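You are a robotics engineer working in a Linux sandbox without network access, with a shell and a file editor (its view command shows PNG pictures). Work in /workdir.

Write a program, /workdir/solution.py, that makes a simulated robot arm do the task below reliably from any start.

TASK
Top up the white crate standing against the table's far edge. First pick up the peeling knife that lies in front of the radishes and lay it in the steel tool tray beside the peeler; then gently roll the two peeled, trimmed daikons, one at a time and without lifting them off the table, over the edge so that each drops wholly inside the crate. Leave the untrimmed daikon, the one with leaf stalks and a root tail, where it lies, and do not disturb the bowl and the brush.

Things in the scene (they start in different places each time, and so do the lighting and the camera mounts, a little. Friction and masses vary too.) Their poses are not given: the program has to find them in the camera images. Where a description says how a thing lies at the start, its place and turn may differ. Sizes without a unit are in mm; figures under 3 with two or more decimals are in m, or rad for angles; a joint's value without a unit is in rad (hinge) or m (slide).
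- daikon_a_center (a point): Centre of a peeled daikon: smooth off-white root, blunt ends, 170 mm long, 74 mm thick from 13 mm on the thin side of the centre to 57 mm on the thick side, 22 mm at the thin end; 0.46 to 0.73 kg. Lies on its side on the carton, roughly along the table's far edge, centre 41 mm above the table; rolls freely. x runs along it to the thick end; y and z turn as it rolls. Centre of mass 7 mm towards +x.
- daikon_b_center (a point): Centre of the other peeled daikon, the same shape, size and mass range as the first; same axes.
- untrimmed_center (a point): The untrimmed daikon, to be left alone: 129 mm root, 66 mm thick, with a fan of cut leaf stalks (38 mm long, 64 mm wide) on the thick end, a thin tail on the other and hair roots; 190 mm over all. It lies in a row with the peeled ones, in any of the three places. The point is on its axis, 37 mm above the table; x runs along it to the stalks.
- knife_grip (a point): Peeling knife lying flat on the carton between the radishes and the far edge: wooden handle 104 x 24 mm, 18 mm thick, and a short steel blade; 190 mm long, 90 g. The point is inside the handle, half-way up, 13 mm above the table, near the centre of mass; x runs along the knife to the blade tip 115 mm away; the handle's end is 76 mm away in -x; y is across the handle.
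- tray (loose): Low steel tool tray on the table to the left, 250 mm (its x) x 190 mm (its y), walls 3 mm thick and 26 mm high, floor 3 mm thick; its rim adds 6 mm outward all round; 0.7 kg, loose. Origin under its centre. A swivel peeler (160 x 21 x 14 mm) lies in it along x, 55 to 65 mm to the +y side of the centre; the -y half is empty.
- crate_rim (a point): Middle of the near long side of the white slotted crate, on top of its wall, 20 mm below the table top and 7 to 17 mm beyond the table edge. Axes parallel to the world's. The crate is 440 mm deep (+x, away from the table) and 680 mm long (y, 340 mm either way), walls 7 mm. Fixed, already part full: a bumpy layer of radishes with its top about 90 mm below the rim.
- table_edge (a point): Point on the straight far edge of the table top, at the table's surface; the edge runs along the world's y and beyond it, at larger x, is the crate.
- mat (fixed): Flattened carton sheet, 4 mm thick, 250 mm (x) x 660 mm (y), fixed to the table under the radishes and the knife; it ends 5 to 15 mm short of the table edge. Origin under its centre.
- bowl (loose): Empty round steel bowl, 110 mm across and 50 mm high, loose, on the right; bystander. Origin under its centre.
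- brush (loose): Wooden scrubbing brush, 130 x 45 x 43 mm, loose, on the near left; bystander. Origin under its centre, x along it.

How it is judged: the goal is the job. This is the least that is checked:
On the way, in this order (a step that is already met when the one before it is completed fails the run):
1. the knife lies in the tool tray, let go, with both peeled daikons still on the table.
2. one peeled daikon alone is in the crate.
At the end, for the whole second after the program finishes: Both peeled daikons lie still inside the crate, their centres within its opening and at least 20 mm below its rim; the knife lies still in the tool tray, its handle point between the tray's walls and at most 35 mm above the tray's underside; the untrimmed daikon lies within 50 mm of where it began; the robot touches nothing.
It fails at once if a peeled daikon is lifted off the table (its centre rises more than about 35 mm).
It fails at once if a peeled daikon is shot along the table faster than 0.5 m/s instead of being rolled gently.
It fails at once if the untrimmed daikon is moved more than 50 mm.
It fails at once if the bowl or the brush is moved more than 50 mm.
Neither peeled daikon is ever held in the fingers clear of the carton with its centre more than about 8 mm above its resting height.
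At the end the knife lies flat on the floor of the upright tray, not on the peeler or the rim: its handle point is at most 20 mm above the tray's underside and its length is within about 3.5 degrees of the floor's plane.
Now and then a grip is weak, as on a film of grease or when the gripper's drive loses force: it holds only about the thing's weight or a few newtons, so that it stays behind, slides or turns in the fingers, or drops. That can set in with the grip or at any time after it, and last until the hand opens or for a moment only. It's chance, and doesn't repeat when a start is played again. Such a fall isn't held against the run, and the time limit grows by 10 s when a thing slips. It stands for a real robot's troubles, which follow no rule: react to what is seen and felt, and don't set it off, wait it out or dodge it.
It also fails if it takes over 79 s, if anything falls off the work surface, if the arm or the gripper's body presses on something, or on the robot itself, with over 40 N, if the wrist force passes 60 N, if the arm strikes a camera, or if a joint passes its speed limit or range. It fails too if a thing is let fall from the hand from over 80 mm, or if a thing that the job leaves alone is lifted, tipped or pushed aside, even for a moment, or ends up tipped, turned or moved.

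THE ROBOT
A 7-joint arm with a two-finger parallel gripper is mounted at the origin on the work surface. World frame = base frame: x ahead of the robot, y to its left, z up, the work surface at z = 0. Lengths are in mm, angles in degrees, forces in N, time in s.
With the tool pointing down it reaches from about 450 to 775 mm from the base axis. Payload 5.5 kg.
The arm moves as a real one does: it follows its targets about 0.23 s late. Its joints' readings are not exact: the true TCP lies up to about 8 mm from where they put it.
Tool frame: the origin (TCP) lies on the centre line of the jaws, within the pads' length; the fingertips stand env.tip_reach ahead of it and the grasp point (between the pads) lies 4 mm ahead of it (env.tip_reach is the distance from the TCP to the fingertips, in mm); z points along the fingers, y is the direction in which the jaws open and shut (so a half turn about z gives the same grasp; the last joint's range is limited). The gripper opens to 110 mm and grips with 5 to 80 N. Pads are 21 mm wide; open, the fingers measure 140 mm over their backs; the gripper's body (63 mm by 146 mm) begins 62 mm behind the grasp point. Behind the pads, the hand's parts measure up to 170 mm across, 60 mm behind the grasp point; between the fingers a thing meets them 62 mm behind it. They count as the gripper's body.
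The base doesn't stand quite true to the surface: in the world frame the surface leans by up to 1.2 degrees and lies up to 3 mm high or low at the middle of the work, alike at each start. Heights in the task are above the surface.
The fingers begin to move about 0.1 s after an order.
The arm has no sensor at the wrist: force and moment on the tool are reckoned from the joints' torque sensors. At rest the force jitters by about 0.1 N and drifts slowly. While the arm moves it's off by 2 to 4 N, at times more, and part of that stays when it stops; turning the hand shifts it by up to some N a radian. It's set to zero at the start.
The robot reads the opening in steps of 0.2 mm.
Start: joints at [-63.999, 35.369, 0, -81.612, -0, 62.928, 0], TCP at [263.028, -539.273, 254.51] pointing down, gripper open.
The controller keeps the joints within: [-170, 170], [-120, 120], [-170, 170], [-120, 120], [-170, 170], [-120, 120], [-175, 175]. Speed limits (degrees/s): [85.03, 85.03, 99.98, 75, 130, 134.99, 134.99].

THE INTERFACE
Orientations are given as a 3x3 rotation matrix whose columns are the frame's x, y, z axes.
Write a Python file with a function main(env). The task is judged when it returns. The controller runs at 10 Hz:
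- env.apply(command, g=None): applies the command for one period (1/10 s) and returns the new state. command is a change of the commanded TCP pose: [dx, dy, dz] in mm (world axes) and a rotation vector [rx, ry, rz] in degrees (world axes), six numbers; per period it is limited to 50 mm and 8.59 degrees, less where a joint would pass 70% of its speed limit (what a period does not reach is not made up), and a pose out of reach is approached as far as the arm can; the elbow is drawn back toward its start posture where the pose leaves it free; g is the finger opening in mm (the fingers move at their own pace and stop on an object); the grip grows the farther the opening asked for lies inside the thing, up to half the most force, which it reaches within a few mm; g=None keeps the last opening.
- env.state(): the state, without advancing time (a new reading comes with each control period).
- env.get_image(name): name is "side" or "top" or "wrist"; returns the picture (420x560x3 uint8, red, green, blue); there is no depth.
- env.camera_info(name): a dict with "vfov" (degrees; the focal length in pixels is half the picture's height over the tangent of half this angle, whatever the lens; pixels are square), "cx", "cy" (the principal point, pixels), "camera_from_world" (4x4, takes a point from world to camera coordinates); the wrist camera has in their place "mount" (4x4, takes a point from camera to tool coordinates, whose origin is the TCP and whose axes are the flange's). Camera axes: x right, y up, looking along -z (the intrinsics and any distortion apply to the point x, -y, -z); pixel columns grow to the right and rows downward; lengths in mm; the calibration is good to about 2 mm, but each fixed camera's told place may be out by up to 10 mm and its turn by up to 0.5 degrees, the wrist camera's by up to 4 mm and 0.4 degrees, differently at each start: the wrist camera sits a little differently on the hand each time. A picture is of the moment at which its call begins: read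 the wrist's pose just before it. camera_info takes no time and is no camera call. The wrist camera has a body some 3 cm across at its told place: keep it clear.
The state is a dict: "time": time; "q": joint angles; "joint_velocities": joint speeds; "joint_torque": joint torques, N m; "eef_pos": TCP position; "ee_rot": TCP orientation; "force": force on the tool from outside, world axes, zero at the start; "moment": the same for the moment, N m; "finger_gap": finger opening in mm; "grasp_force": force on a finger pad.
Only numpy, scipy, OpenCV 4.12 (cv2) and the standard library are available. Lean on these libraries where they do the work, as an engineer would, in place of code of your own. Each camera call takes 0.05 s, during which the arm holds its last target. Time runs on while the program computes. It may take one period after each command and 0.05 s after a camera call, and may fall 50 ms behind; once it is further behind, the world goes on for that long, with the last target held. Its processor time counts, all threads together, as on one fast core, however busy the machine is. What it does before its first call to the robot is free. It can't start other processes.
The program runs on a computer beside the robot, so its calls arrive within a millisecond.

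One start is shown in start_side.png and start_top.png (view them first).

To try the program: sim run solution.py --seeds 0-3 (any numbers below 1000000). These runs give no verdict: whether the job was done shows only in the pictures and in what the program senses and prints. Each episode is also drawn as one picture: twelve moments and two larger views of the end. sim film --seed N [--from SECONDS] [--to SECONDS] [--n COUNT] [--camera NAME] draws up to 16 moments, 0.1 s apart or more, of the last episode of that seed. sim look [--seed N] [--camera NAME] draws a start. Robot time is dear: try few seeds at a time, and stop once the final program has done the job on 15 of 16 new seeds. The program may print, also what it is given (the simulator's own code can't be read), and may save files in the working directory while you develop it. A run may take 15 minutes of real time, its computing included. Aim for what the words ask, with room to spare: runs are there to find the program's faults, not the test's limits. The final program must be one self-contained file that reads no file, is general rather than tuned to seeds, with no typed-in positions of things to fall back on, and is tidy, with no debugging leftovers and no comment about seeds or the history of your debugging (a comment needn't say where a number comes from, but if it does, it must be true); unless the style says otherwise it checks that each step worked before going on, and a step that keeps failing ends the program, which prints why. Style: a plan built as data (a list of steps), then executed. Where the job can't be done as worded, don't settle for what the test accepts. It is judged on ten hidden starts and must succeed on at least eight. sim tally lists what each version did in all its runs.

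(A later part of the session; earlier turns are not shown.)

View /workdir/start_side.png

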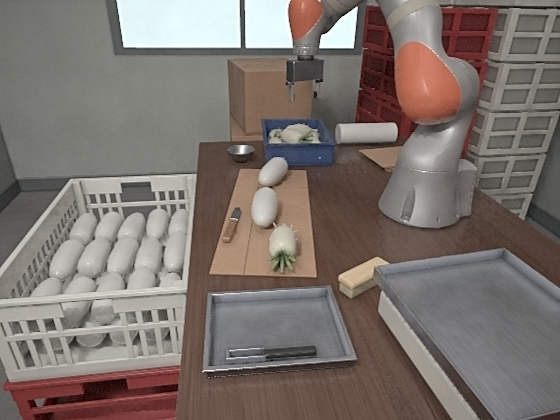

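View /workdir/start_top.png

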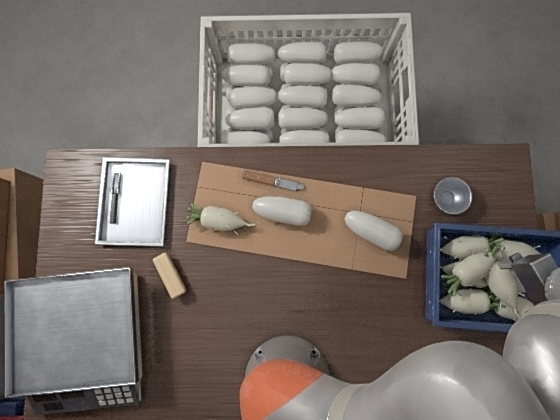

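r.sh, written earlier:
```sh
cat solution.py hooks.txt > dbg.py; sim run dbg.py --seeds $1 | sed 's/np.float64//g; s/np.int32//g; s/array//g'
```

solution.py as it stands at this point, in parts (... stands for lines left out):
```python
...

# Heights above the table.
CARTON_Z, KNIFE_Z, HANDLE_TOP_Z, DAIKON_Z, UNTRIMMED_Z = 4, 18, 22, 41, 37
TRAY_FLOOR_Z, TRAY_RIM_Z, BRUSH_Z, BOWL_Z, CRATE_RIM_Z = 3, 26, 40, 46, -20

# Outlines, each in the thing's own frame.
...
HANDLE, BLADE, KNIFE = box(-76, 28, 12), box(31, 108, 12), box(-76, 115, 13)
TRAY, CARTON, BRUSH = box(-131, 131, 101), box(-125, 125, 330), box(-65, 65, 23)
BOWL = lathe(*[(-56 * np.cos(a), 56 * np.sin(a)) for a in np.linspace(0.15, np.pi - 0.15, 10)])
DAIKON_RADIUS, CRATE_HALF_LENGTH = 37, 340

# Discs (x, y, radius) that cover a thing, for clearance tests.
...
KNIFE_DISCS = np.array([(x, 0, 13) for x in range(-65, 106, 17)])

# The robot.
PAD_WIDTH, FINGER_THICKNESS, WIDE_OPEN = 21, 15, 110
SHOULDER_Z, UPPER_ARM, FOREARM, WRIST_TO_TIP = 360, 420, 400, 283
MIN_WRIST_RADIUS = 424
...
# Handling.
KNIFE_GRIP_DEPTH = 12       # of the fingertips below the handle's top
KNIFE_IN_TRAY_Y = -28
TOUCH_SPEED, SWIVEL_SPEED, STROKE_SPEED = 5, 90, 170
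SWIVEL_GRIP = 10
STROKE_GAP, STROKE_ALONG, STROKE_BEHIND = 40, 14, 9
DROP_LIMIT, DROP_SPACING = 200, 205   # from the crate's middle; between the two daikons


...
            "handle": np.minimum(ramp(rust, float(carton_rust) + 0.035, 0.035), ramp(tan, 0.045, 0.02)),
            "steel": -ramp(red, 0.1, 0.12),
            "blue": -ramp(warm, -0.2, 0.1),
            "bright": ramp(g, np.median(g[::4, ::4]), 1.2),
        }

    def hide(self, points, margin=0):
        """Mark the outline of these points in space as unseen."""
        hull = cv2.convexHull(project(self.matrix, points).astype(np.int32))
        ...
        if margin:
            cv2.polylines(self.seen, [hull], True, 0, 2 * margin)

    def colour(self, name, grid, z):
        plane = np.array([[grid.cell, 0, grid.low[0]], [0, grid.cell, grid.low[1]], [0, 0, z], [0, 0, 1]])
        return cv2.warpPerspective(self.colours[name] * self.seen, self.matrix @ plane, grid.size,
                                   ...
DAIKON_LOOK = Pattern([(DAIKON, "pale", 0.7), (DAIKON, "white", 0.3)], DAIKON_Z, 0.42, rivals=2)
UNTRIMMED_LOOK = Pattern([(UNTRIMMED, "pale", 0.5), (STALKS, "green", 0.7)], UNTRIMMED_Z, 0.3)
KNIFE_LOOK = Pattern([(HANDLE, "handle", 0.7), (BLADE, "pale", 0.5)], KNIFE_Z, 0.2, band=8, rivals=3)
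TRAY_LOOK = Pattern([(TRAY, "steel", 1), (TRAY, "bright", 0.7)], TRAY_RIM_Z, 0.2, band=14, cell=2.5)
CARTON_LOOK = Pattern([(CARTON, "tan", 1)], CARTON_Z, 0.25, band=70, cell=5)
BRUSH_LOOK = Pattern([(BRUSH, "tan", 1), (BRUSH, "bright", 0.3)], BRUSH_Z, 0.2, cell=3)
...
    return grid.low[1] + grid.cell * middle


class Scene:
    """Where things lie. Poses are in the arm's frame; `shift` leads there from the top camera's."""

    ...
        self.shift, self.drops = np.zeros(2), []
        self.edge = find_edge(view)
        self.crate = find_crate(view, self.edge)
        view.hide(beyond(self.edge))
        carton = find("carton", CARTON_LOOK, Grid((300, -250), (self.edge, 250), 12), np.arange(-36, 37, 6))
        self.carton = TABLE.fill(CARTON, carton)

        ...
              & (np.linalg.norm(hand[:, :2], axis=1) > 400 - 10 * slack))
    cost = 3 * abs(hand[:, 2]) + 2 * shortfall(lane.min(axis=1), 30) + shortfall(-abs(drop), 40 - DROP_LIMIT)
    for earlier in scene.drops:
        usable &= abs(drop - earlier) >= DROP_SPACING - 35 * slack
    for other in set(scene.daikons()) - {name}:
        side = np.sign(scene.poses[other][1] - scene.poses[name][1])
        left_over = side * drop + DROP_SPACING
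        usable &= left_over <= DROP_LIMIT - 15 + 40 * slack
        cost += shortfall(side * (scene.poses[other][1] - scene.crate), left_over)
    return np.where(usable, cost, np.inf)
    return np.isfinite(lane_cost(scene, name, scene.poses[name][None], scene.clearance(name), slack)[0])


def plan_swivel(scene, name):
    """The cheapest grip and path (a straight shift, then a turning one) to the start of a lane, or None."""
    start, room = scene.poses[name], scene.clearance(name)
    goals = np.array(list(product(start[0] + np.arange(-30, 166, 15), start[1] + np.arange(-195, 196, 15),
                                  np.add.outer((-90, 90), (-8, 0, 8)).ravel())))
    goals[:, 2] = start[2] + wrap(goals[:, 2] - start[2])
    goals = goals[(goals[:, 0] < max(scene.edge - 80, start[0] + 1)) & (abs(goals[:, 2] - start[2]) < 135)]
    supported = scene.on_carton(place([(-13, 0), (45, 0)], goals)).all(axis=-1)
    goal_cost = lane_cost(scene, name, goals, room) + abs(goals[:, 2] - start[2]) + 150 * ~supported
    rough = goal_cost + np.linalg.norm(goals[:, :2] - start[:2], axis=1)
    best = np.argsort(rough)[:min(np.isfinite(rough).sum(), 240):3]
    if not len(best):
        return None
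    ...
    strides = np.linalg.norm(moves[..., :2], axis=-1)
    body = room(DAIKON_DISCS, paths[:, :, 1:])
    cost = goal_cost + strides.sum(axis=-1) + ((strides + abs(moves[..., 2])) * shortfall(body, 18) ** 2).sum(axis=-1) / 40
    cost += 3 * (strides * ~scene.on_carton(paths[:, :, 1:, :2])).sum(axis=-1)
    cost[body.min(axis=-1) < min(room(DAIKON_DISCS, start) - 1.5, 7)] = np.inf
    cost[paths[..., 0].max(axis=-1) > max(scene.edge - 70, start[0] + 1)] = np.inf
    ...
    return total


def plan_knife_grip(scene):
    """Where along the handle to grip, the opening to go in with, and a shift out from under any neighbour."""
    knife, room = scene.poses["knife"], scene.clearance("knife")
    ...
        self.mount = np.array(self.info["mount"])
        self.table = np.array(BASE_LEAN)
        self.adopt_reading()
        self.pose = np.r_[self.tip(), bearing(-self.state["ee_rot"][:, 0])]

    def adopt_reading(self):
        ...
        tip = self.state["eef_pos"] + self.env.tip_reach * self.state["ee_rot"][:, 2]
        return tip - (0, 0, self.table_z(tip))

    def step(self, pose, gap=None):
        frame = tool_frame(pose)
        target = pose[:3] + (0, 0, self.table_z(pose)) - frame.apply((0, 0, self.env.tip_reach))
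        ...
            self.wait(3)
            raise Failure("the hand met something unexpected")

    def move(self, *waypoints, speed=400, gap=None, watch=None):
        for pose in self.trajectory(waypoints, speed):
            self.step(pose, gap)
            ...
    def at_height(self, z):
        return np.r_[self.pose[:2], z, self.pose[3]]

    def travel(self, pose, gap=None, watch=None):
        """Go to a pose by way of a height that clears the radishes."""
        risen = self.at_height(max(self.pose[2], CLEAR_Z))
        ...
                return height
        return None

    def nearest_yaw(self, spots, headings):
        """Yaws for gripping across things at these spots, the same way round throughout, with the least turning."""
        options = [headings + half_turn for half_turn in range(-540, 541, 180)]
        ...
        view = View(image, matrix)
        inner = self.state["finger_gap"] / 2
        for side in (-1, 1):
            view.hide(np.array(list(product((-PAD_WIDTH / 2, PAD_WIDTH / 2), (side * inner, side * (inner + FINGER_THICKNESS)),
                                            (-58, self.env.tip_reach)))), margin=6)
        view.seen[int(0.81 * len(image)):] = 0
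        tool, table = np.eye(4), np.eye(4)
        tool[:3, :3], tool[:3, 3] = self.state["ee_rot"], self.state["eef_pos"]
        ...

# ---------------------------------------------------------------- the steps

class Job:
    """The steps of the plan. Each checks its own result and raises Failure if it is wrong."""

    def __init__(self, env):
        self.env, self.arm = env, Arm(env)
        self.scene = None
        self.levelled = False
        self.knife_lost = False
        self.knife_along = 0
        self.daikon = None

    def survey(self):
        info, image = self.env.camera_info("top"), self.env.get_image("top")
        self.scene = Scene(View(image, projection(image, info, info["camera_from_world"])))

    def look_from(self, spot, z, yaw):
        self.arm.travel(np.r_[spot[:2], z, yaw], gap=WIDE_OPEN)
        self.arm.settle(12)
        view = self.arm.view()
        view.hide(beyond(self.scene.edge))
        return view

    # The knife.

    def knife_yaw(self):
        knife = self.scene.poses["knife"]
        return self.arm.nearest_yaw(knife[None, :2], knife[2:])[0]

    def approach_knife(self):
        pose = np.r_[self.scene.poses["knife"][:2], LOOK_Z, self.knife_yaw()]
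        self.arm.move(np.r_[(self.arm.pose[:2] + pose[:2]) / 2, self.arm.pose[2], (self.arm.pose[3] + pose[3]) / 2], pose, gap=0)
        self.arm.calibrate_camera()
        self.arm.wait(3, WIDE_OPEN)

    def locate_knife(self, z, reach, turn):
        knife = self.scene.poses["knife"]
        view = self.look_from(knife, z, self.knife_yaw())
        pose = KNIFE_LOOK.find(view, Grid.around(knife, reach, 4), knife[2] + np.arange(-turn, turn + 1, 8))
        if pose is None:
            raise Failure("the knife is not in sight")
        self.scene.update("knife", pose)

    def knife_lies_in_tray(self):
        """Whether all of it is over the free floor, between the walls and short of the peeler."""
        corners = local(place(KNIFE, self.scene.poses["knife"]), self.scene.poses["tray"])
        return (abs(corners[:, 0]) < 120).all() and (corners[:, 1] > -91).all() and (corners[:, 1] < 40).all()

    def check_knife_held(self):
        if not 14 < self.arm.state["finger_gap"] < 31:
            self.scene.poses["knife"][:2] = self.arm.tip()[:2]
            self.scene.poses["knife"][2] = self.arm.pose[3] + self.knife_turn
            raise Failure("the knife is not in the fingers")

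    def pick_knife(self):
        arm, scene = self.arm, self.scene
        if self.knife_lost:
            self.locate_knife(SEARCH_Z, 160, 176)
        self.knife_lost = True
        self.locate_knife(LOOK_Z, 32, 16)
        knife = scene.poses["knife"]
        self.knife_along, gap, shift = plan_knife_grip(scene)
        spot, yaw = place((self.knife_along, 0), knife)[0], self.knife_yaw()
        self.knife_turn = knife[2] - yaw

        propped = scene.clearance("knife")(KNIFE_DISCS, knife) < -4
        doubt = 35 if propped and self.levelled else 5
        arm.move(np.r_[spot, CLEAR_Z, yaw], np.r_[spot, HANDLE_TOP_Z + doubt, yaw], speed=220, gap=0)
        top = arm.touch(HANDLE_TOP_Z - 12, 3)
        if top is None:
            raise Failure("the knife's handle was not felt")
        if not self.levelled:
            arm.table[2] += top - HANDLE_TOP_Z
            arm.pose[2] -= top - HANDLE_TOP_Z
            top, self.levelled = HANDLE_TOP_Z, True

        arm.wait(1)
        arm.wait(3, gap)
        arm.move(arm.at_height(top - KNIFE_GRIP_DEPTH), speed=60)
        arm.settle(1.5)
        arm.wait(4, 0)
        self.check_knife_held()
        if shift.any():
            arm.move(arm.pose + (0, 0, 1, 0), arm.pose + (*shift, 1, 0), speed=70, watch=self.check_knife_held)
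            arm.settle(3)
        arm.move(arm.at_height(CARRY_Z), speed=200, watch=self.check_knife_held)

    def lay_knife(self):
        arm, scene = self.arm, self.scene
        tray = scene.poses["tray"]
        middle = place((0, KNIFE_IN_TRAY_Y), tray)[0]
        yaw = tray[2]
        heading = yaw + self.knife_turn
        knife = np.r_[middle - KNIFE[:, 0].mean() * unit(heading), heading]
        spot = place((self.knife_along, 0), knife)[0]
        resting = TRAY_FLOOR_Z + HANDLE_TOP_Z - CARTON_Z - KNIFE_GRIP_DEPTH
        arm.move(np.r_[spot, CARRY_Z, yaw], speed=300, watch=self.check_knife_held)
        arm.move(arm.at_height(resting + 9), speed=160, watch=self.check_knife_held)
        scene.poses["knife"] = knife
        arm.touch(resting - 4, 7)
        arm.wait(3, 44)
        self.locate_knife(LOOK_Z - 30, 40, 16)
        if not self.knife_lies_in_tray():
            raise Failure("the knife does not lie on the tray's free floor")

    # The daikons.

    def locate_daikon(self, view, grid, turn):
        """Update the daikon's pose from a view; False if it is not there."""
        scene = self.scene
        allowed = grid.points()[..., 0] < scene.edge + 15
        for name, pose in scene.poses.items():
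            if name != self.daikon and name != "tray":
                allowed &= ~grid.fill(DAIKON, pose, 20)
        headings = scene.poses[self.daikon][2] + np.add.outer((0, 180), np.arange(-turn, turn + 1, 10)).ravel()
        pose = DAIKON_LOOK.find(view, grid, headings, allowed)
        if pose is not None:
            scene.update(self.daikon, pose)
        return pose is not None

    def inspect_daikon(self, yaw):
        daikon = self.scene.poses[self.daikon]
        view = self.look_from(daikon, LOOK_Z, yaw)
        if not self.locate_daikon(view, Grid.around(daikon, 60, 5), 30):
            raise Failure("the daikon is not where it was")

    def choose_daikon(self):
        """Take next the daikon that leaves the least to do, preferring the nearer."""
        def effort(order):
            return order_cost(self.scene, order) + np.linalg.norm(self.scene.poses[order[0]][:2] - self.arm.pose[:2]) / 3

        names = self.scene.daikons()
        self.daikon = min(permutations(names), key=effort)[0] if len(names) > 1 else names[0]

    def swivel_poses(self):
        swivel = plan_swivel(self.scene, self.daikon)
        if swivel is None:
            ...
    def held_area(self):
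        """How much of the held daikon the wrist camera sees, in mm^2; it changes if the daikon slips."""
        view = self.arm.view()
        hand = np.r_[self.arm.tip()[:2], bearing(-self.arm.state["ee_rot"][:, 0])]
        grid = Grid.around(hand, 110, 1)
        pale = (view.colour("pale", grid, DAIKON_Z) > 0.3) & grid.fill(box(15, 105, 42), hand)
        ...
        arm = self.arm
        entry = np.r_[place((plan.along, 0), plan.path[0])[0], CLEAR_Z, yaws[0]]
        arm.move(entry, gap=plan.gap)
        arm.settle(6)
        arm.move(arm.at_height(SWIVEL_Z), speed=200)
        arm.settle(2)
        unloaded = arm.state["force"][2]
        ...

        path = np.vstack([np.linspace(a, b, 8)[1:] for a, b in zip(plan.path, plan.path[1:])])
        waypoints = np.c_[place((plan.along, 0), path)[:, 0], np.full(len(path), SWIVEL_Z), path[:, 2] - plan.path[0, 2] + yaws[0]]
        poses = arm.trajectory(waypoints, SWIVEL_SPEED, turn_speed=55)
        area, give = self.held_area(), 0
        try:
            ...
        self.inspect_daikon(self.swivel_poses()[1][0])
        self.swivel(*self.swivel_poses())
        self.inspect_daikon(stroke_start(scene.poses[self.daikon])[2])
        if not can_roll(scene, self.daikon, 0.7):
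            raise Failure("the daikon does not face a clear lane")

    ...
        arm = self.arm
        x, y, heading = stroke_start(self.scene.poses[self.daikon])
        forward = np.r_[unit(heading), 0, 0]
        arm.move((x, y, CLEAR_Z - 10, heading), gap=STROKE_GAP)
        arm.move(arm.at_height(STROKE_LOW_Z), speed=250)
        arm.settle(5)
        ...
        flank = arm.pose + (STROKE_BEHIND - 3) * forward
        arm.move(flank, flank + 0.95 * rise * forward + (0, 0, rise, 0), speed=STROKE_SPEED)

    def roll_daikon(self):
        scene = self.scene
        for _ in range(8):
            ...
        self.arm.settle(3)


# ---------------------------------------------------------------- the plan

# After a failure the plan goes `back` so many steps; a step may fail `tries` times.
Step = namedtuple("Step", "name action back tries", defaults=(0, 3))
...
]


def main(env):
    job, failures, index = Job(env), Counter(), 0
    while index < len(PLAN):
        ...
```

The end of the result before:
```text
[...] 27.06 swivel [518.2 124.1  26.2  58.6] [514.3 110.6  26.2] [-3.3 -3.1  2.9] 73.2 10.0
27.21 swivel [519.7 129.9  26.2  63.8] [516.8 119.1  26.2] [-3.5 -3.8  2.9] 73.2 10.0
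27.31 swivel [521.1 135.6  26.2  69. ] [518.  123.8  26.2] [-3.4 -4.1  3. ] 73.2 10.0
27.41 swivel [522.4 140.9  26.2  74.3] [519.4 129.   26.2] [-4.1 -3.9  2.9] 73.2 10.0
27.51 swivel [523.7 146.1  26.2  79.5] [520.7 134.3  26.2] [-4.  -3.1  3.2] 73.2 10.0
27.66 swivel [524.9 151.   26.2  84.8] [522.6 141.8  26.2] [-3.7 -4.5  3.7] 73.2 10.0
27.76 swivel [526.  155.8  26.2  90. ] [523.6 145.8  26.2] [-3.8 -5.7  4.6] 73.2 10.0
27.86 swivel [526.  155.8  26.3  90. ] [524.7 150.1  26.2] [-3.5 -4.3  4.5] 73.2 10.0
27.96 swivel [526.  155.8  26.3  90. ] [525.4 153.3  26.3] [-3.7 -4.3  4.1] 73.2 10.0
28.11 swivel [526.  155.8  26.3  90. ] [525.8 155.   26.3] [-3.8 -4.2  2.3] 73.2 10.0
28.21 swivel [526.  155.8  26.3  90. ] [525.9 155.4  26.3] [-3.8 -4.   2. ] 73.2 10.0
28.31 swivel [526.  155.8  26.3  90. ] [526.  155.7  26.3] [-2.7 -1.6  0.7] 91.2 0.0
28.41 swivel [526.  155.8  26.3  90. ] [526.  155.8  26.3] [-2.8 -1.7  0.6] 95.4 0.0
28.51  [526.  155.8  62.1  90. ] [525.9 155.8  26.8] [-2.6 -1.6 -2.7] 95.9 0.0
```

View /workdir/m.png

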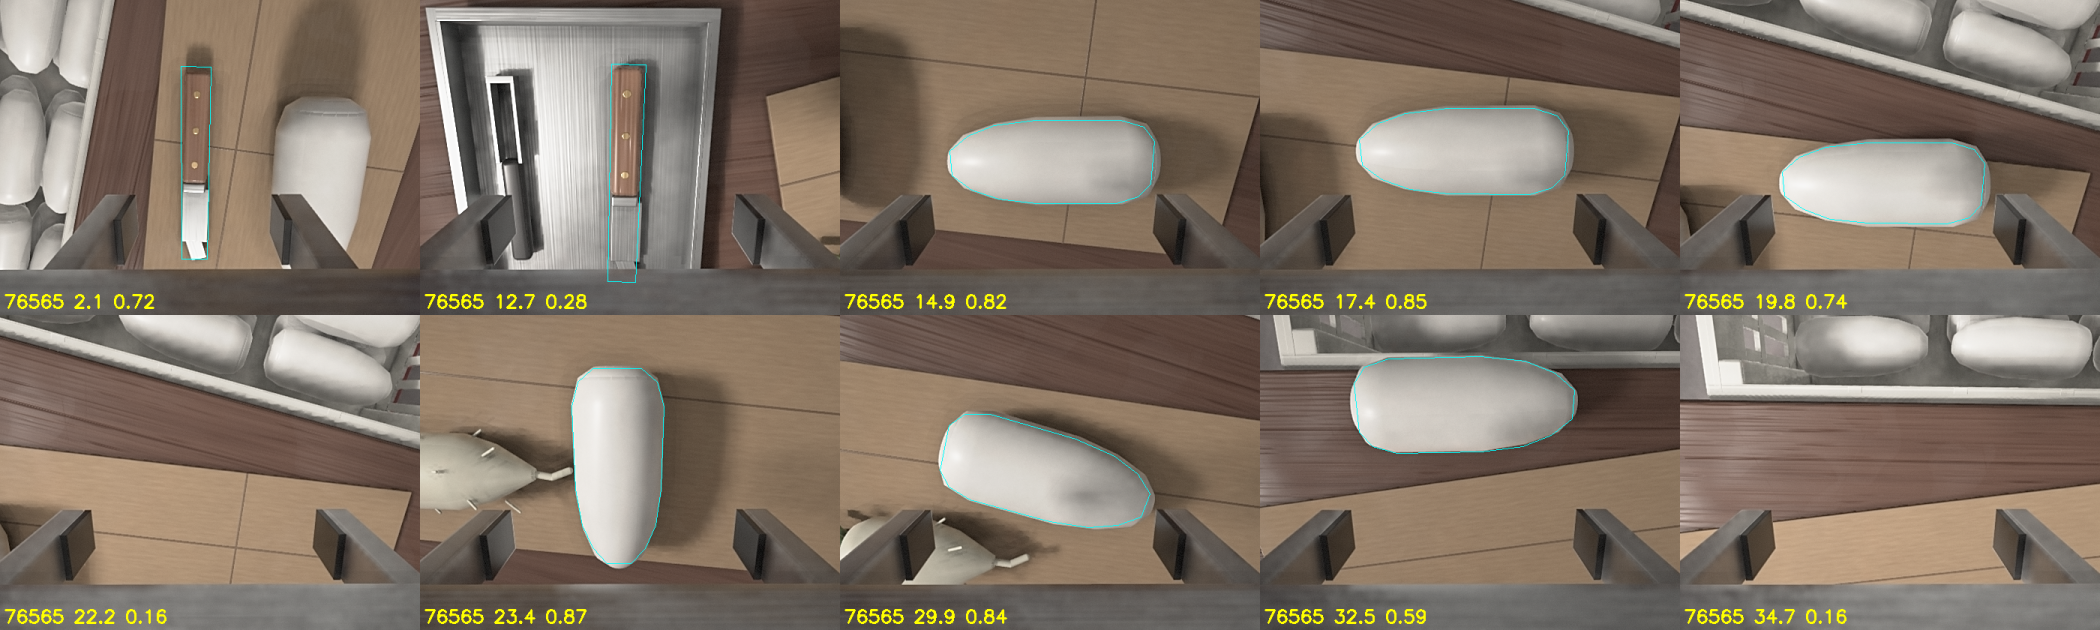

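```bash
cd /workdir; python3 - <<'E'
exec(open('ed.py').read())
rep("TOUCH_SPEED, SWIVEL_SPEED, STROKE_SPEED = 5, 90, 170\nSWIVEL_GRIP = 10","TOUCH_SPEED, SWIVEL_SPEED, STROKE_SPEED = 3, 70, 140\nSWIVEL_GRIP = 10            # N")
rep("DROP_LIMIT, DROP_SPACING = 200, 205","DROP_LIMIT, DROP_SPACING = 200, 185")
rep("left_over <= DROP_LIMIT - 15 + 40 * slack","left_over <= DROP_LIMIT - 8 + 40 * slack")
rep("DROP_SPACING - 35 * slack","DROP_SPACING - 30 * slack")
rep("(-8, 0, 8)","(-12, -6, 0, 6, 12)")
rep('''def plan_swivel(scene, name):
    """The cheapest grip and path (a straight shift, then a turning one) to the start of a lane, or None."""
''','''def plan_swivel(scene, name):
    """A way to bring the daikon to the start of a lane, with the full margins if there is one; else None."""
    return cheapest_swivel(scene, name, 0) or cheapest_swivel(scene, name, 0.6)


def cheapest_swivel(scene, name, slack):
    """The cheapest grip and path (a straight shift, then a turning one) to the start of a lane, or None."""
''')
rep('''    supported = scene.on_carton(place([(-13, 0), (45, 0)], goals)).all(axis=-1)
    goal_cost = lane_cost(scene, name, goals, room) + abs(goals[:, 2] - start[2]) + 150 * ~supported''','''    ground = scene.on_carton(start[:2])
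    level = (scene.on_carton(place([(-13, 0), (45, 0)], goals)) == ground).all(axis=-1)
    goal_cost = lane_cost(scene, name, goals, room, slack) + abs(goals[:, 2] - start[2]) + 150 * ~level''')
rep("(strides * ~scene.on_carton(paths[:, :, 1:, :2]))","(strides * (scene.on_carton(paths[:, :, 1:, :2]) != ground))")
rep("np.argsort(rough)[:min(np.isfinite(rough).sum(), 240):3]","np.argsort(rough)[:min(np.isfinite(rough).sum(), 480):3]")
rep("TRAY_LOOK =",'HANDLE_IN_TRAY_LOOK = Pattern([(HANDLE, "pale", -1)], KNIFE_Z, 0.45, band=8)\nTRAY_LOOK =')
rep("TRAY_FLOOR_Z, TRAY_RIM_Z, BRUSH_Z, BOWL_Z, CRATE_RIM_Z = 3, 26, 40, 46, -20","TRAY_FLOOR_Z, TRAY_RIM_Z, BRUSH_Z, BOWL_Z, CRATE_RIM_Z, LANDED_Z = 3, 26, 40, 46, -20, -75")
rep("DAIKON_RADIUS, CRATE_HALF_LENGTH = 37, 340","DAIKON_RADIUS, CRATE_HALF_LENGTH, CRATE_DEPTH = 37, 340, 440")
rep('''            "bright": ramp(g, np.median(g[::4, ::4]), 1.2),
''','''            "bright": ramp(g, np.median(g[::4, ::4]), 1.2),
            "light": g,
''')
rep('''class Scene:''','''def find_landing(before, after, edge, crate):
    """The y, from the crate's middle, of what has come to lie inside it between two views, or None."""
    grid = Grid((edge + 30, crate - CRATE_HALF_LENGTH + 15), (edge + CRATE_DEPTH - 15, crate + CRATE_HALF_LENGTH - 15), 3)
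    change = after.colour("light", grid, LANDED_Z) - before.colour("light", grid, LANDED_Z)
    changed = abs(cv2.GaussianBlur(change - np.median(change), (0, 0), 1)) > 0.08
    share = cv2.blur(changed.astype(np.float32), (90 // grid.cell, 180 // grid.cell), borderType=cv2.BORDER_CONSTANT)
    return grid.points()[share > 0.8 * share.max()][:, 1].mean() - crate if share.max() > 0.15 else None


class Scene:''')
rep('''        view.hide(beyond(self.edge))
        carton''','''        view = view.without(beyond(self.edge))
        carton''')
between("    def hide(self","    def colour",'''    def without(self, points, margin=0):
        """This view with the outline of some points in space marked as unseen."""
        view, hull = copy(self), cv2.convexHull(project(self.matrix, points).astype(np.int32))
        view.seen = cv2.fillPoly(self.seen.copy(), [hull], 0)
        if margin:
            cv2.polylines(view.seen, [hull], True, 0, 2 * margin)
        return view

''')
between("            view.hide(np.array(list(product","        view.seen[int",'''            finger = product((-PAD_WIDTH / 2, PAD_WIDTH / 2), (side * inner, side * (inner + FINGER_THICKNESS)),
                             (self.env.tip_reach - FINGER_LENGTH, self.env.tip_reach))
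            view = view.without(np.array(list(finger)), margin=6)
''')
rep("PAD_WIDTH, FINGER_THICKNESS, WIDE_OPEN = 21, 15, 110","PAD_WIDTH, FINGER_THICKNESS, FINGER_LENGTH, WIDE_OPEN = 21, 15, 75, 110")
between("    def travel(self","    def nearest_yaw",'''    def travel(self, *waypoints, gap=None):
        """Rise clear of the radishes, then go through the waypoints."""
        if self.pose[2] < CLEAR_Z:
            self.move(self.at_height(CLEAR_Z + 10), speed=200)
            self.settle(15)
        self.move(*waypoints, gap=gap)

    def descend(self, z, speed):
        self.settle(2)
        self.move(self.at_height(z), speed=speed)
        self.settle(1.5)

    def touch(self, lowest, force, speed=TOUCH_SPEED):
        """Creep down until the fingertips or what they hold press on something; their height then, or None."""
        self.settle(0.5)
        unloaded = self.state["force"][2]
        while self.pose[2] > lowest:
            self.step(self.pose - (0, 0, speed * PERIOD, 0))
            if self.state["force"][2] - unloaded > force:
                height = self.tip()[2]
                self.step(self.at_height(height + 3))
                return height
        return None

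''')
rep("def move(self, *waypoints, speed=400,","def move(self, *waypoints, speed=320,")
between("class Job:","    def inspect_daikon",'''class Job:
    """The steps of the plan. Each checks its own result and raises Failure if it is wrong."""

    def __init__(self, env):
        self.env, self.arm = env, Arm(env)
        self.home = self.arm.pose.copy()
        self.scene = self.overview = self.daikon = None
        self.knife_touched = False
        self.knife_along = self.knife_turn = 0   # where the handle is gripped; its heading less the hand's yaw

    def top_view(self):
        info, image = self.env.camera_info("top"), self.env.get_image("top")
        return View(image, projection(image, info, info["camera_from_world"]))

    def survey(self):
        self.overview = self.top_view()
        self.scene = Scene(self.overview)

    def look_from(self, spot, z, yaw):
        self.arm.travel(np.r_[spot[:2], z, yaw], gap=WIDE_OPEN)
        self.arm.settle(2)
        return self.arm.view().without(beyond(self.scene.edge))

    def over_carton(self):
        """A waypoint between home and the work, high enough to clear what stands near home."""
        return np.r_[self.scene.edge - 200, self.scene.crate - 200, self.home[2], self.home[3] / 2]

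    # The knife.

    def knife_yaw(self):
        knife = self.scene.poses["knife"]
        return self.arm.nearest_yaw(knife[None, :2], knife[2:])[0]

    def calibrate_wrist_camera(self):
        self.arm.move(self.over_carton(), np.r_[self.scene.poses["knife"][:2], LOOK_Z, self.knife_yaw()], gap=0)
        self.arm.settle(2)
        self.arm.calibrate_camera()
        self.arm.wait(4, WIDE_OPEN)

    def locate_knife(self, z, reach, turn):
        """Look for the knife about its last known pose. In the steel tray only the handle stands out."""
        knife = self.scene.poses["knife"]
        view, grid = self.look_from(knife, z, self.knife_yaw()), Grid.around(knife, reach, 4)
        turns = np.arange(-turn, turn + 1, 8)
        in_tray, pose = grid.fill(TRAY, self.scene.poses["tray"]), None
        if in_tray.any():
            pose = HANDLE_IN_TRAY_LOOK.find(view, grid, knife[2] + turns[abs(turns) < 90], in_tray)
        if pose is None:
            pose = KNIFE_LOOK.find(view, grid, knife[2] + turns)
        if pose is None:
            raise Failure("the knife is not in sight")
        self.scene.update("knife", pose)

    def check_knife_held(self):
        if not 14 < self.arm.state["finger_gap"] < 31:
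            self.scene.poses["knife"] = np.r_[self.arm.tip()[:2], self.arm.yaw() + self.knife_turn]
            raise Failure("the knife is not in the fingers")

    def feel_handle(self, spot, yaw):
        """The height of the handle's top, by touch with the shut fingers. The first touch also gauges the table."""
        arm, scene = self.arm, self.scene
        propped = self.knife_touched and scene.clearance("knife")(KNIFE_DISCS, scene.poses["knife"]) < -4
        arm.move(np.r_[spot, CLEAR_Z, yaw], gap=0)
        if propped:
            arm.descend(CLEAR_Z - 35, 100)
            top = arm.touch(HANDLE_TOP_Z - 10, 3, speed=7)
        else:
            arm.descend(HANDLE_TOP_Z + 6, 150)
            top = arm.touch(HANDLE_TOP_Z - 10, 2)
        if top is None:
            raise Failure("the knife's handle was not felt")
        if not self.knife_touched:
            arm.raise_table(top - HANDLE_TOP_Z)
            top, self.knife_touched = HANDLE_TOP_Z, True
        return top

    def pick_knife(self):
        arm, scene = self.arm, self.scene
        if self.knife_touched:
            self.locate_knife(SEARCH_Z, 180, 176)
        self.locate_knife(LOOK_Z, 32, 16)
        knife, yaw = scene.poses["knife"], self.knife_yaw()
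        self.knife_along, gap, shift = plan_knife_grip(scene)
        self.knife_turn = knife[2] - yaw
        top = self.feel_handle(place((self.knife_along, 0), knife)[0], yaw)
        arm.wait(2)
        arm.wait(3, gap)
        arm.descend(top - KNIFE_GRIP_DEPTH, 40)
        arm.grip(gap, 10)
        arm.wait(2, 0)
        self.check_knife_held()
        if shift.any():
            arm.move(arm.pose + (0, 0, 0.5, 0), arm.pose + (*shift, 0.5, 0), speed=50, watch=self.check_knife_held)
            arm.settle(2)
        arm.move(arm.at_height(CARRY_Z), speed=120, watch=self.check_knife_held)
        arm.settle(5)
        self.check_knife_held()

    def lay_knife(self):
        arm, scene = self.arm, self.scene
        tray = scene.poses["tray"]
        heading = tray[2] + self.knife_turn
        knife = np.r_[place((0, KNIFE_IN_TRAY_Y), tray)[0] - KNIFE[:, 0].mean() * unit(heading), heading]
        arm.move(np.r_[place((self.knife_along, 0), knife)[0], CARRY_Z, tray[2]], speed=250, watch=self.check_knife_held)
        arm.settle(2)
        self.check_knife_held()
        scene.poses["knife"] = knife

        # A light grip and a slow descent let a knife that has turned in the fingers right itself on the floor.
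        resting = TRAY_FLOOR_Z + HANDLE_TOP_Z - CARTON_Z - KNIFE_GRIP_DEPTH
        arm.wait(1, arm.state["finger_gap"] - 0.1)
        if arm.touch(resting + 7, 10, speed=35) is None:
            arm.touch(resting - 3, 5, speed=4)
        arm.move(arm.pose - (0, 0, 2.5, 0))
        arm.wait(4, 44)
        self.locate_knife(LOOK_Z, 80, 80)
        if not lies_in_tray(scene.poses["knife"], tray):
            raise Failure("the knife does not lie on the tray's free floor")

    # The daikons.

    def locate_daikon(self, view, grid, turn):
        """Update the daikon's pose from a view; False if it is not there."""
        scene = self.scene
        allowed = grid.points()[..., 0] < scene.edge + 15
        for name in {"untrimmed", *scene.daikons()} - {self.daikon}:
            allowed &= ~grid.fill(DAIKON, scene.poses[name], 20)
        headings = scene.poses[self.daikon][2] + np.add.outer((0, 180), np.arange(-turn, turn + 1, 10)).ravel()
        pose = DAIKON_LOOK.find(view, grid, headings, allowed)
        if pose is not None:
            scene.update(self.daikon, pose)
        return pose is not None

''')
rep('''def plan_knife_grip''','''def lies_in_tray(knife, tray):
    """Whether all of the knife is over the tray's free floor, between the walls and short of the peeler."""
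    along, across = local(place(KNIFE, knife), tray).T
    return (abs(along) < 120).all() and (across > -90).all() and (across < 40).all()


def plan_knife_grip''')
rep('''        self.pose = np.r_[self.tip(), bearing(-self.state["ee_rot"][:, 0])]''','''        self.pose = np.r_[self.tip(), self.yaw()]''')
rep('''    def step(self, pose''','''    def yaw(self):
        return bearing(-self.state["ee_rot"][:, 0])

    def raise_table(self, by):
        self.table[2] += by
        self.pose[2] -= by

    def step(self, pose''')
rep('''    def nearest_yaw''','''    def grip(self, gap, least):
        """Close slowly from this opening until the pads press on something, or down to the least opening."""
        while self.state["grasp_force"] < 20 and gap > least:
            gap -= 3
            self.wait(1, gap)
        self.wait(1)

    def nearest_yaw''')
rep('''hand = np.r_[self.arm.tip()[:2], bearing(-self.arm.state["ee_rot"][:, 0])]''','''hand = np.r_[self.arm.tip()[:2], self.arm.yaw()]''')
between("        arm.settle(6)\n","        if not 62",'''        arm.descend(SWIVEL_Z, 120)
        arm.wait(1)
        unloaded = arm.state["force"][2]
        arm.grip(plan.gap, 58)
''')
rep("turn_speed=55","turn_speed=45")
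rep("> 450:","> 300:")
between("        arm.move((x, y, CLEAR_Z - 10","        rise =",'''        arm.move((x, y, CLEAR_Z, heading), gap=STROKE_GAP)
        arm.descend(STROKE_LOW_Z, 200)
''')
between("    def roll_daikon","# ---------------------------------------------------------------- the plan\n",'''    def follow_daikon(self, start, heading):
        """Look along the lane, up to the edge, for where the daikon has come to rest; False if it has left the table."""
        scene, spot = self.scene, start
        while True:
            spot = spot + min(90, scene.edge - 45 - spot[0]) * unit(heading)
            for _ in range(6):
                last = scene.poses[self.daikon]
                if not self.locate_daikon(self.look_from(spot, LOOK_Z, heading), Grid.around(spot, 110, 5), 50):
                    break
                if np.linalg.norm(scene.poses[self.daikon][:2] - last[:2]) < 3:
                    return True
                self.arm.wait(2)
            else:
                return True
            if spot[0] > scene.edge - 60:
                return False

    def roll_daikon(self):
        for _ in range(9):
            start = self.scene.poses[self.daikon]
            self.stroke()
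            if not self.follow_daikon(start[:2], stroke_start(start)[2]):
                return
            if not can_roll(self.scene, self.daikon, 1):
                raise Failure("the daikon veered out of its lane")
        raise Failure("the daikon does not go over the edge")

    def confirm_landing(self):
        """From home, where the arm casts the same shadows as before, see that the crate has gained the daikon."""
        scene = self.scene
        self.arm.travel(self.over_carton(), self.home)
        self.arm.settle(1)
        view = self.top_view()
        landing = find_landing(self.overview, view, *((scene.edge, scene.crate) - scene.shift))
        if landing is None:
            raise Failure("nothing new shows in the crate")
        self.scene, self.overview = scene.without(self.daikon, landing), view

    def leave_home(self):
        self.arm.move(self.over_carton())

    def confirm_table(self):
        """See that the knife is still in the tray and the untrimmed daikon where it was."""
        scene = self.scene
        shift = np.r_[scene.shift, 0]
        for name, look in (("knife", HANDLE_IN_TRAY_LOOK), ("untrimmed", UNTRIMMED_LOOK)):
            known = scene.poses[name] - shift
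            pose = look.find(self.overview, Grid.around(known, 30, 5), [known[2]])
            if pose is None or np.linalg.norm(pose[:2] - known[:2]) > (25 if name == "knife" else 6):
                raise Failure(f"the {name} is not where it was left")


''')
between("PLAN = [","def main(env)",'''
def daikon_steps(which):
    return [
        Step(f"choose the {which} daikon", Job.choose_daikon),
        Step(f"line up the {which} daikon", Job.line_up_daikon, tries=4),
        Step(f"roll the {which} daikon over the edge", Job.roll_daikon, back=1),
        Step(f"see the {which} daikon in the crate", Job.confirm_landing, tries=2),
    ]


PLAN = [
    Step("survey the table", Job.survey),
    Step("calibrate the wrist camera", Job.calibrate_wrist_camera),
    Step("pick up the knife", Job.pick_knife, tries=4),
    Step("lay the knife in the tray", Job.lay_knife, back=1),
    *daikon_steps("first"),
    Step("return to the carton", Job.leave_home),
    *daikon_steps("second"),
    Step("confirm that the rest is in place", Job.confirm_table, tries=1),
]


''')
rep("if not can_roll(scene, self.daikon, 0.7):","if not can_roll(scene, self.daikon, 0.85):")
save()
h=open('hooks.txt').read()
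h=h.replace("    def dump(): pass\n","""    def dump(): pass
    ofl=find_landing
    def fl(b,a,e,c):
        r=ofl(b,a,e,c); print('  landing',r); PICS.append((T(),'L',a.image,a.matrix,None,0,(b.image,e,c))); return r
    globals()['find_landing']=fl
""")
open('hooks.txt','w').write(h)
E
sed -i "s/{'K':KNIFE,/{'H':KNIFE,'K':KNIFE,/" show.py
bash r.sh 10,12
```

```text
seed 10: ran (63.23 s, 1.78 s of it while the program computed)
  peaks (forces smoothed over 0.04 s; joint_speed as a share of its limit): {'wrist_N': 8.04, 'joint_speed': 0.54}
  printed:
    tag 76565
    0.0-0.4 survey the table 
    0.4-3.8 calibrate the wrist camera 
      3.8-3.9 locate_knife (([551.2, 170.4,  40. ]), 0.69)
      5.5-8.0 touch 21.8
    3.8-13.1 pick up the knife edge 687 crate -72 shift [5.2 7.8]
      14.7-17.5 touch None
      17.5-19.5 touch 10.4
      20.0-21.3 locate_knife (([464.3, 462.9,  -5. ]), 0.82)
    13.1-21.3 lay the knife in the tray 
    21.3-21.6 choose the first daikon 
      23.7-23.8 locate_daikon (([511.7, -21.9,  53. ]), 0.88, 'drop', -88)
      23.9-28.6 swivel (14, 96, [[512.0, -22.0, 53.0], [512.0, -22.0, 53.0], [512.0, -22.0, 90.0]], 'Fz', (-1.0), (4.0), 'area', (3934), (3978))
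      30.7-30.8 locate_daikon (([510.5, -18.1,  90. ]), 0.89, 'drop', 62)
    21.6-30.8 line up the first daikon 
      30.8-33.2 stroke ('Fmax', (4.8))
      34.4-34.5 locate_daikon (([621.7, -18.1,  90. ]), 0.83, 'drop', 62)
      34.7-34.8 locate_daikon (([634.2, -18.1,  90. ]), 0.82, 'drop', 62)
      35.0-35.1 locate_daikon (([624.2, -18.1,  90. ]), 0.84, 'drop', 62)
      35.3-35.4 locate_daikon (([631.7, -18.1,  90. ]), 0.83, 'drop', 62)
      35.6-35.7 locate_daikon (([631.7, -18.1,  90. ]), 0.83, 'drop', 62)
      35.7-38.0 stroke ('Fmax', (5.0))
      39.0-39.1 locate_daikon (False, 0.17, 'drop', 62)
    30.8-39.1 roll the first daikon over the edge 
      landing 49.44126074498567
    39.1-41.8 see the first daikon in the crate 
    41.8-42.9 return to the carton 
    42.9-42.9 choose the second daikon 
      44.5-44.5 locate_daikon (([ 486.7, -229.4, -119. ]), 0.9, 'drop', -275)
      44.5-49.0 swivel (14, 96, [[487.0, -229.0, -119.0], [487.0, -229.0, -119.0], [487.0, -229.0, -90.0]], 'Fz', (-2.0), (6.0), 'area', (3942), (3984))
      51.1-51.2 locate_daikon (([ 485.5, -230.6,  -90. ]), 0.89, 'drop', -152)
    42.9-51.2 line up the second daikon 
      51.2-53.6 stroke ('Fmax', (4.1))
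      54.9-54.9 locate_daikon (([ 593. , -230.6,  -90. ]), 0.87, 'drop', -152)
      55.2-55.2 locate_daikon (([ 585.5, -230.6,  -90. ]), 0.89, 'drop', -152)
      55.5-55.6 locate_daikon (([ 593. , -230.6,  -90. ]), 0.87, 'drop', -152)
      55.8-55.8 locate_daikon (([ 588. , -230.6,  -90. ]), 0.88, 'drop', -152)
      56.1-56.1 locate_daikon (([ 585.5, -230.6,  -90. ]), 0.89, 'drop', -152)
      56.1-58.4 stroke ('Fmax', (3.6))
      59.6-59.6 locate_daikon (False, 0.12, 'drop', -152)
    51.2-59.6 roll the second daikon over the edge 
      landing -131.63934426229508
    59.6-61.9 see the second daikon in the crate 
    61.9-61.9 confirm that the rest is in place 
    Done: the knife is in the tray and both peeled daikons went into the crate.
seed 12: ran (65.24 s, 1.74 s of it while the program computed)
  peaks (forces smoothed over 0.04 s; joint_speed as a share of its limit): {'wrist_N': 9.01, 'joint_speed': 0.58}
  printed:
    tag 76565
    0.0-0.4 survey the table 
    0.4-3.4 calibrate the wrist camera 
      3.4-3.6 locate_knife (([576.3, -29.4, -80. ]), 0.68)
      5.1-7.7 touch 21.5
    3.4-11.3 pick up the knife edge 687 crate -47 shift [ 6.8 -2.8]
      14.0-16.8 touch None
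      16.8-18.7 touch 10.9
      19.2-20.5 locate_knife (([477.9, 490.7, -12. ]), 0.88)
    11.3-20.5 lay the knife in the tray 
    20.5-20.7 choose the first daikon 
      22.7-22.8 locate_daikon (([431.1,  47.3, -78. ]), 0.88, 'drop', 152)
      22.8-31.4 swivel (14, 96, [[431.0, 47.0, -78.0], [520.0, 128.0, -78.0], [596.0, -43.0, -90.0]], 'Fz', (-2.0), (7.0), 'area', (4209), (4260))
      33.6-33.6 locate_daikon (([594.8, -43.9, -90. ]), 0.78, 'drop', 3)
    20.7-33.6 line up the first daikon 
      33.6-36.0 stroke ('Fmax', (5.4))
      37.2-37.2 locate_daikon (False, 0.16, 'drop', 3)
    33.6-37.2 roll the first daikon over the edge 
      landing -119.76501305483029
    37.2-39.8 see the first daikon in the crate 
    39.8-41.0 return to the carton 
    41.0-41.0 choose the second daikon 
      43.4-43.5 locate_daikon (([434.3, 286.3, 163. ]), 0.81, 'drop', 1197)
      43.6-49.4 swivel (14, 96, [[434.0, 286.0, 163.0], [434.0, 286.0, 163.0], [404.0, 181.0, 78.0]], 'Fz', (-2.0), (5.0), 'area', (5226), (5250))
      51.6-51.7 locate_daikon (([405.6, 185.1,  79. ]), 0.78, 'drop', 172)
    41.0-51.7 line up the second daikon 
      51.7-54.0 stroke ('Fmax', (5.3))
      55.2-55.3 locate_daikon (([500.2, 165.4,  78. ]), 0.82, 'drop', 167)
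      55.5-55.6 locate_daikon (([512.7, 162.9,  79. ]), 0.83, 'drop', 171)
      55.8-55.9 locate_daikon (([502.7, 165.4,  79. ]), 0.82, 'drop', 171)
      56.1-56.2 locate_daikon (([510.2, 164.1,  79. ]), 0.83, 'drop', 172)
      56.5-56.5 locate_daikon (([508.9, 164.1,  79. ]), 0.83, 'drop', 171)
      56.5-58.8 stroke ('Fmax', (4.9))
      60.1-60.1 locate_daikon (False, 0.34, 'drop', 171)
      60.8-60.8 locate_daikon (False, 0.18, 'drop', 171)
    51.7-60.8 roll the second daikon over the edge 
      landing 60.29457364341086
    60.8-63.9 see the second daikon in the crate 
    63.9-63.9 confirm that the rest is in place 
    Done: the knife is in the tray and both peeled daikons went into the crate.
seed 10 drawn, picture: /workdir/pics/film_13_10.png
seed 12 drawn, picture: /workdir/pics/film_13_12.png
2 run
```

View /workdir/pics/film_13_12.png

View /workdir/pics/film_13_10.png

```bash
cd /workdir; sim film --seed 12 --from 35.4 --to 36.9 --n 16 --camera side; sim film --seed 12 --from 58.4 --to 59.9 --n 16 --camera side
```

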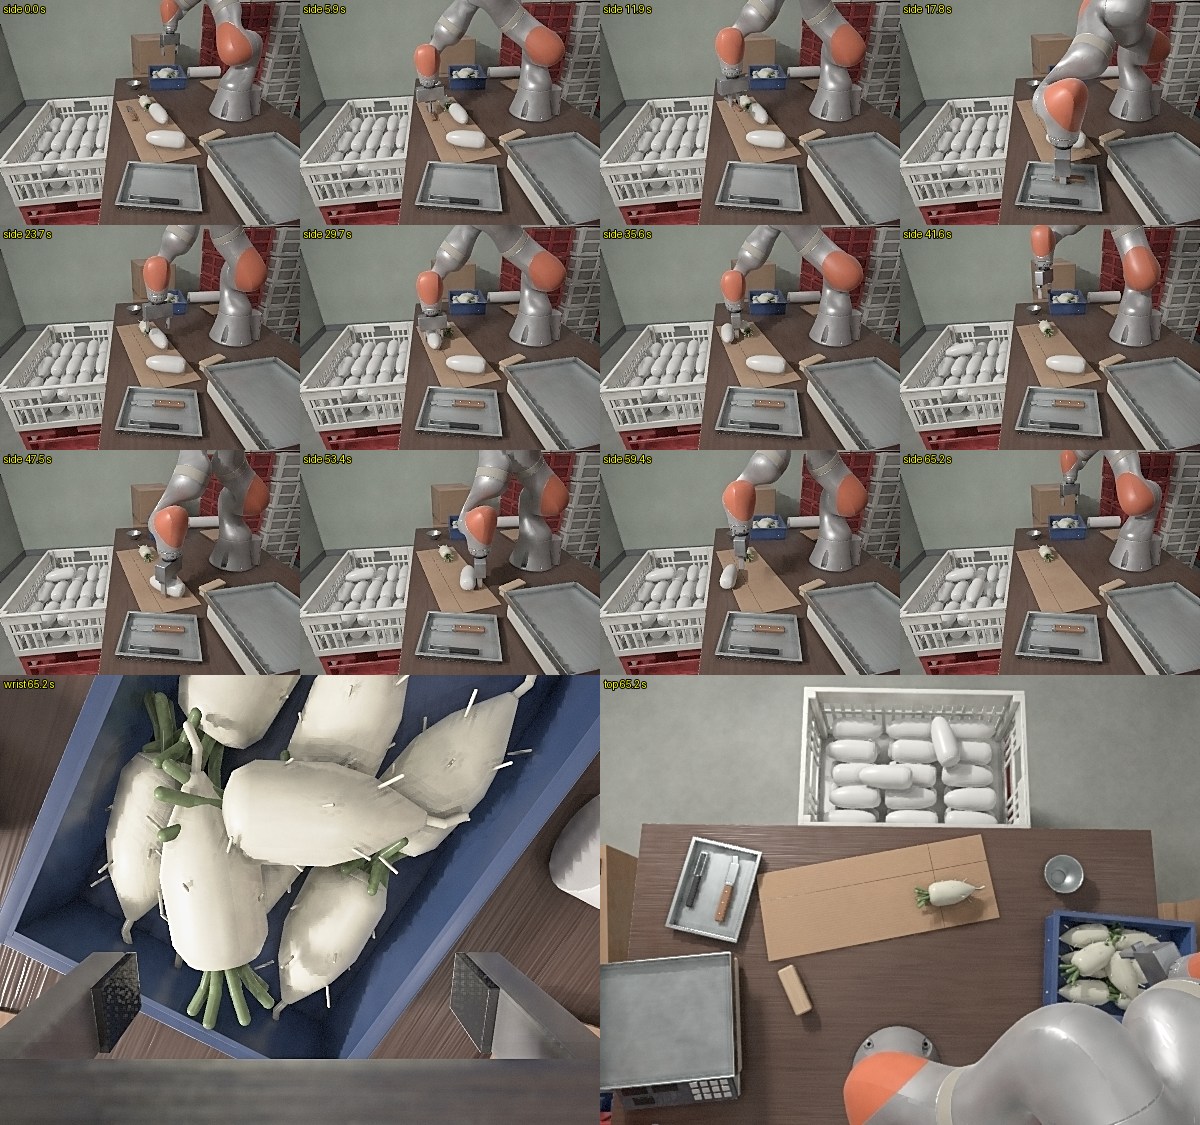

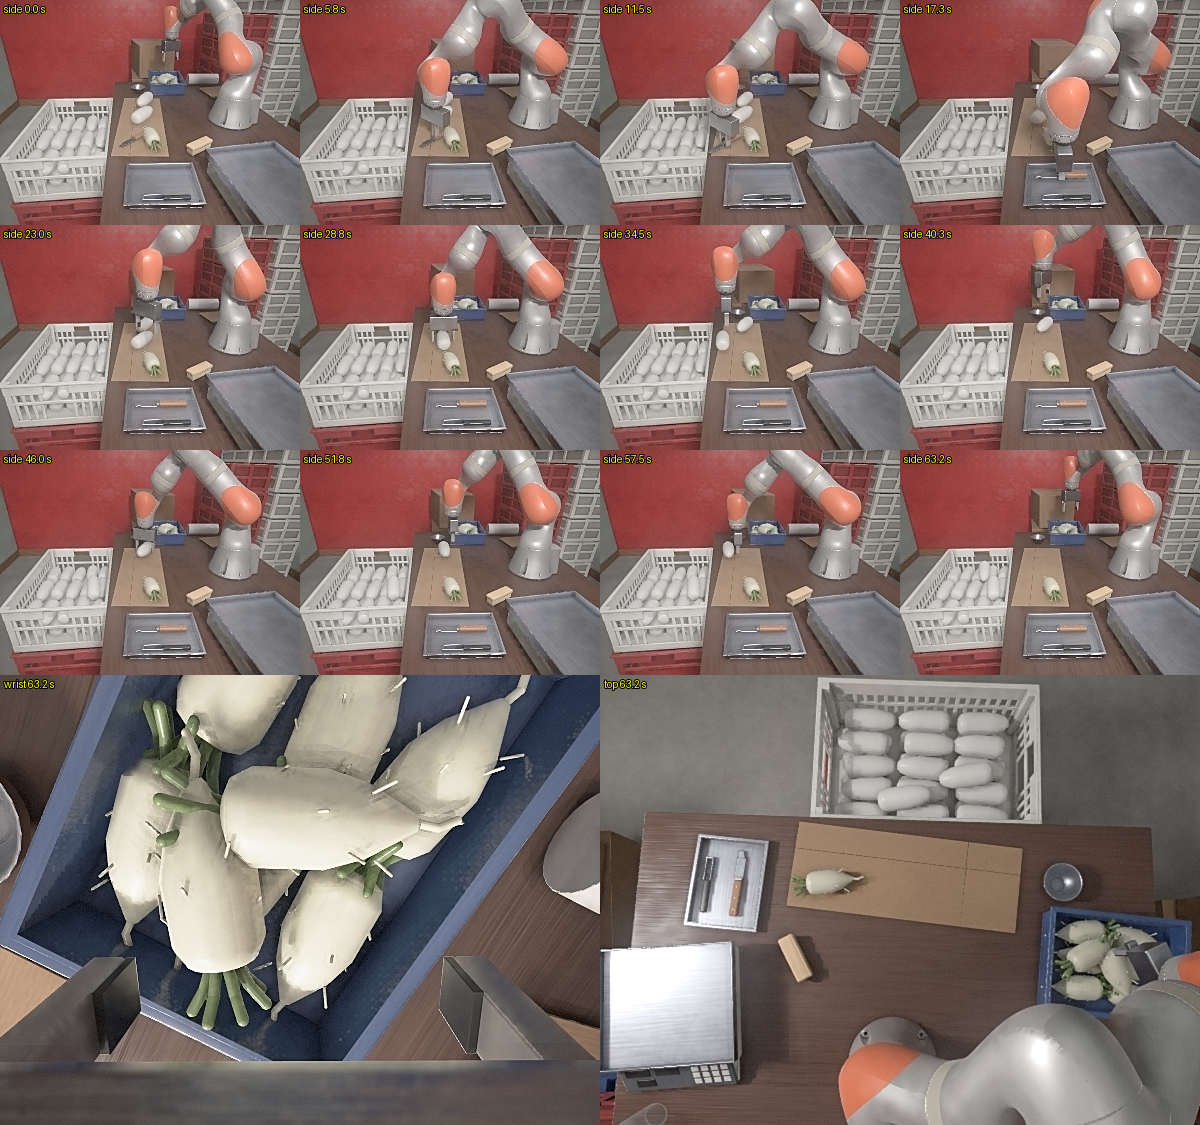

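```text
picture: /workdir/pics/part_1_12.png
picture: /workdir/pics/part_2_12.png
```

View /workdir/pics/part_2_12.png

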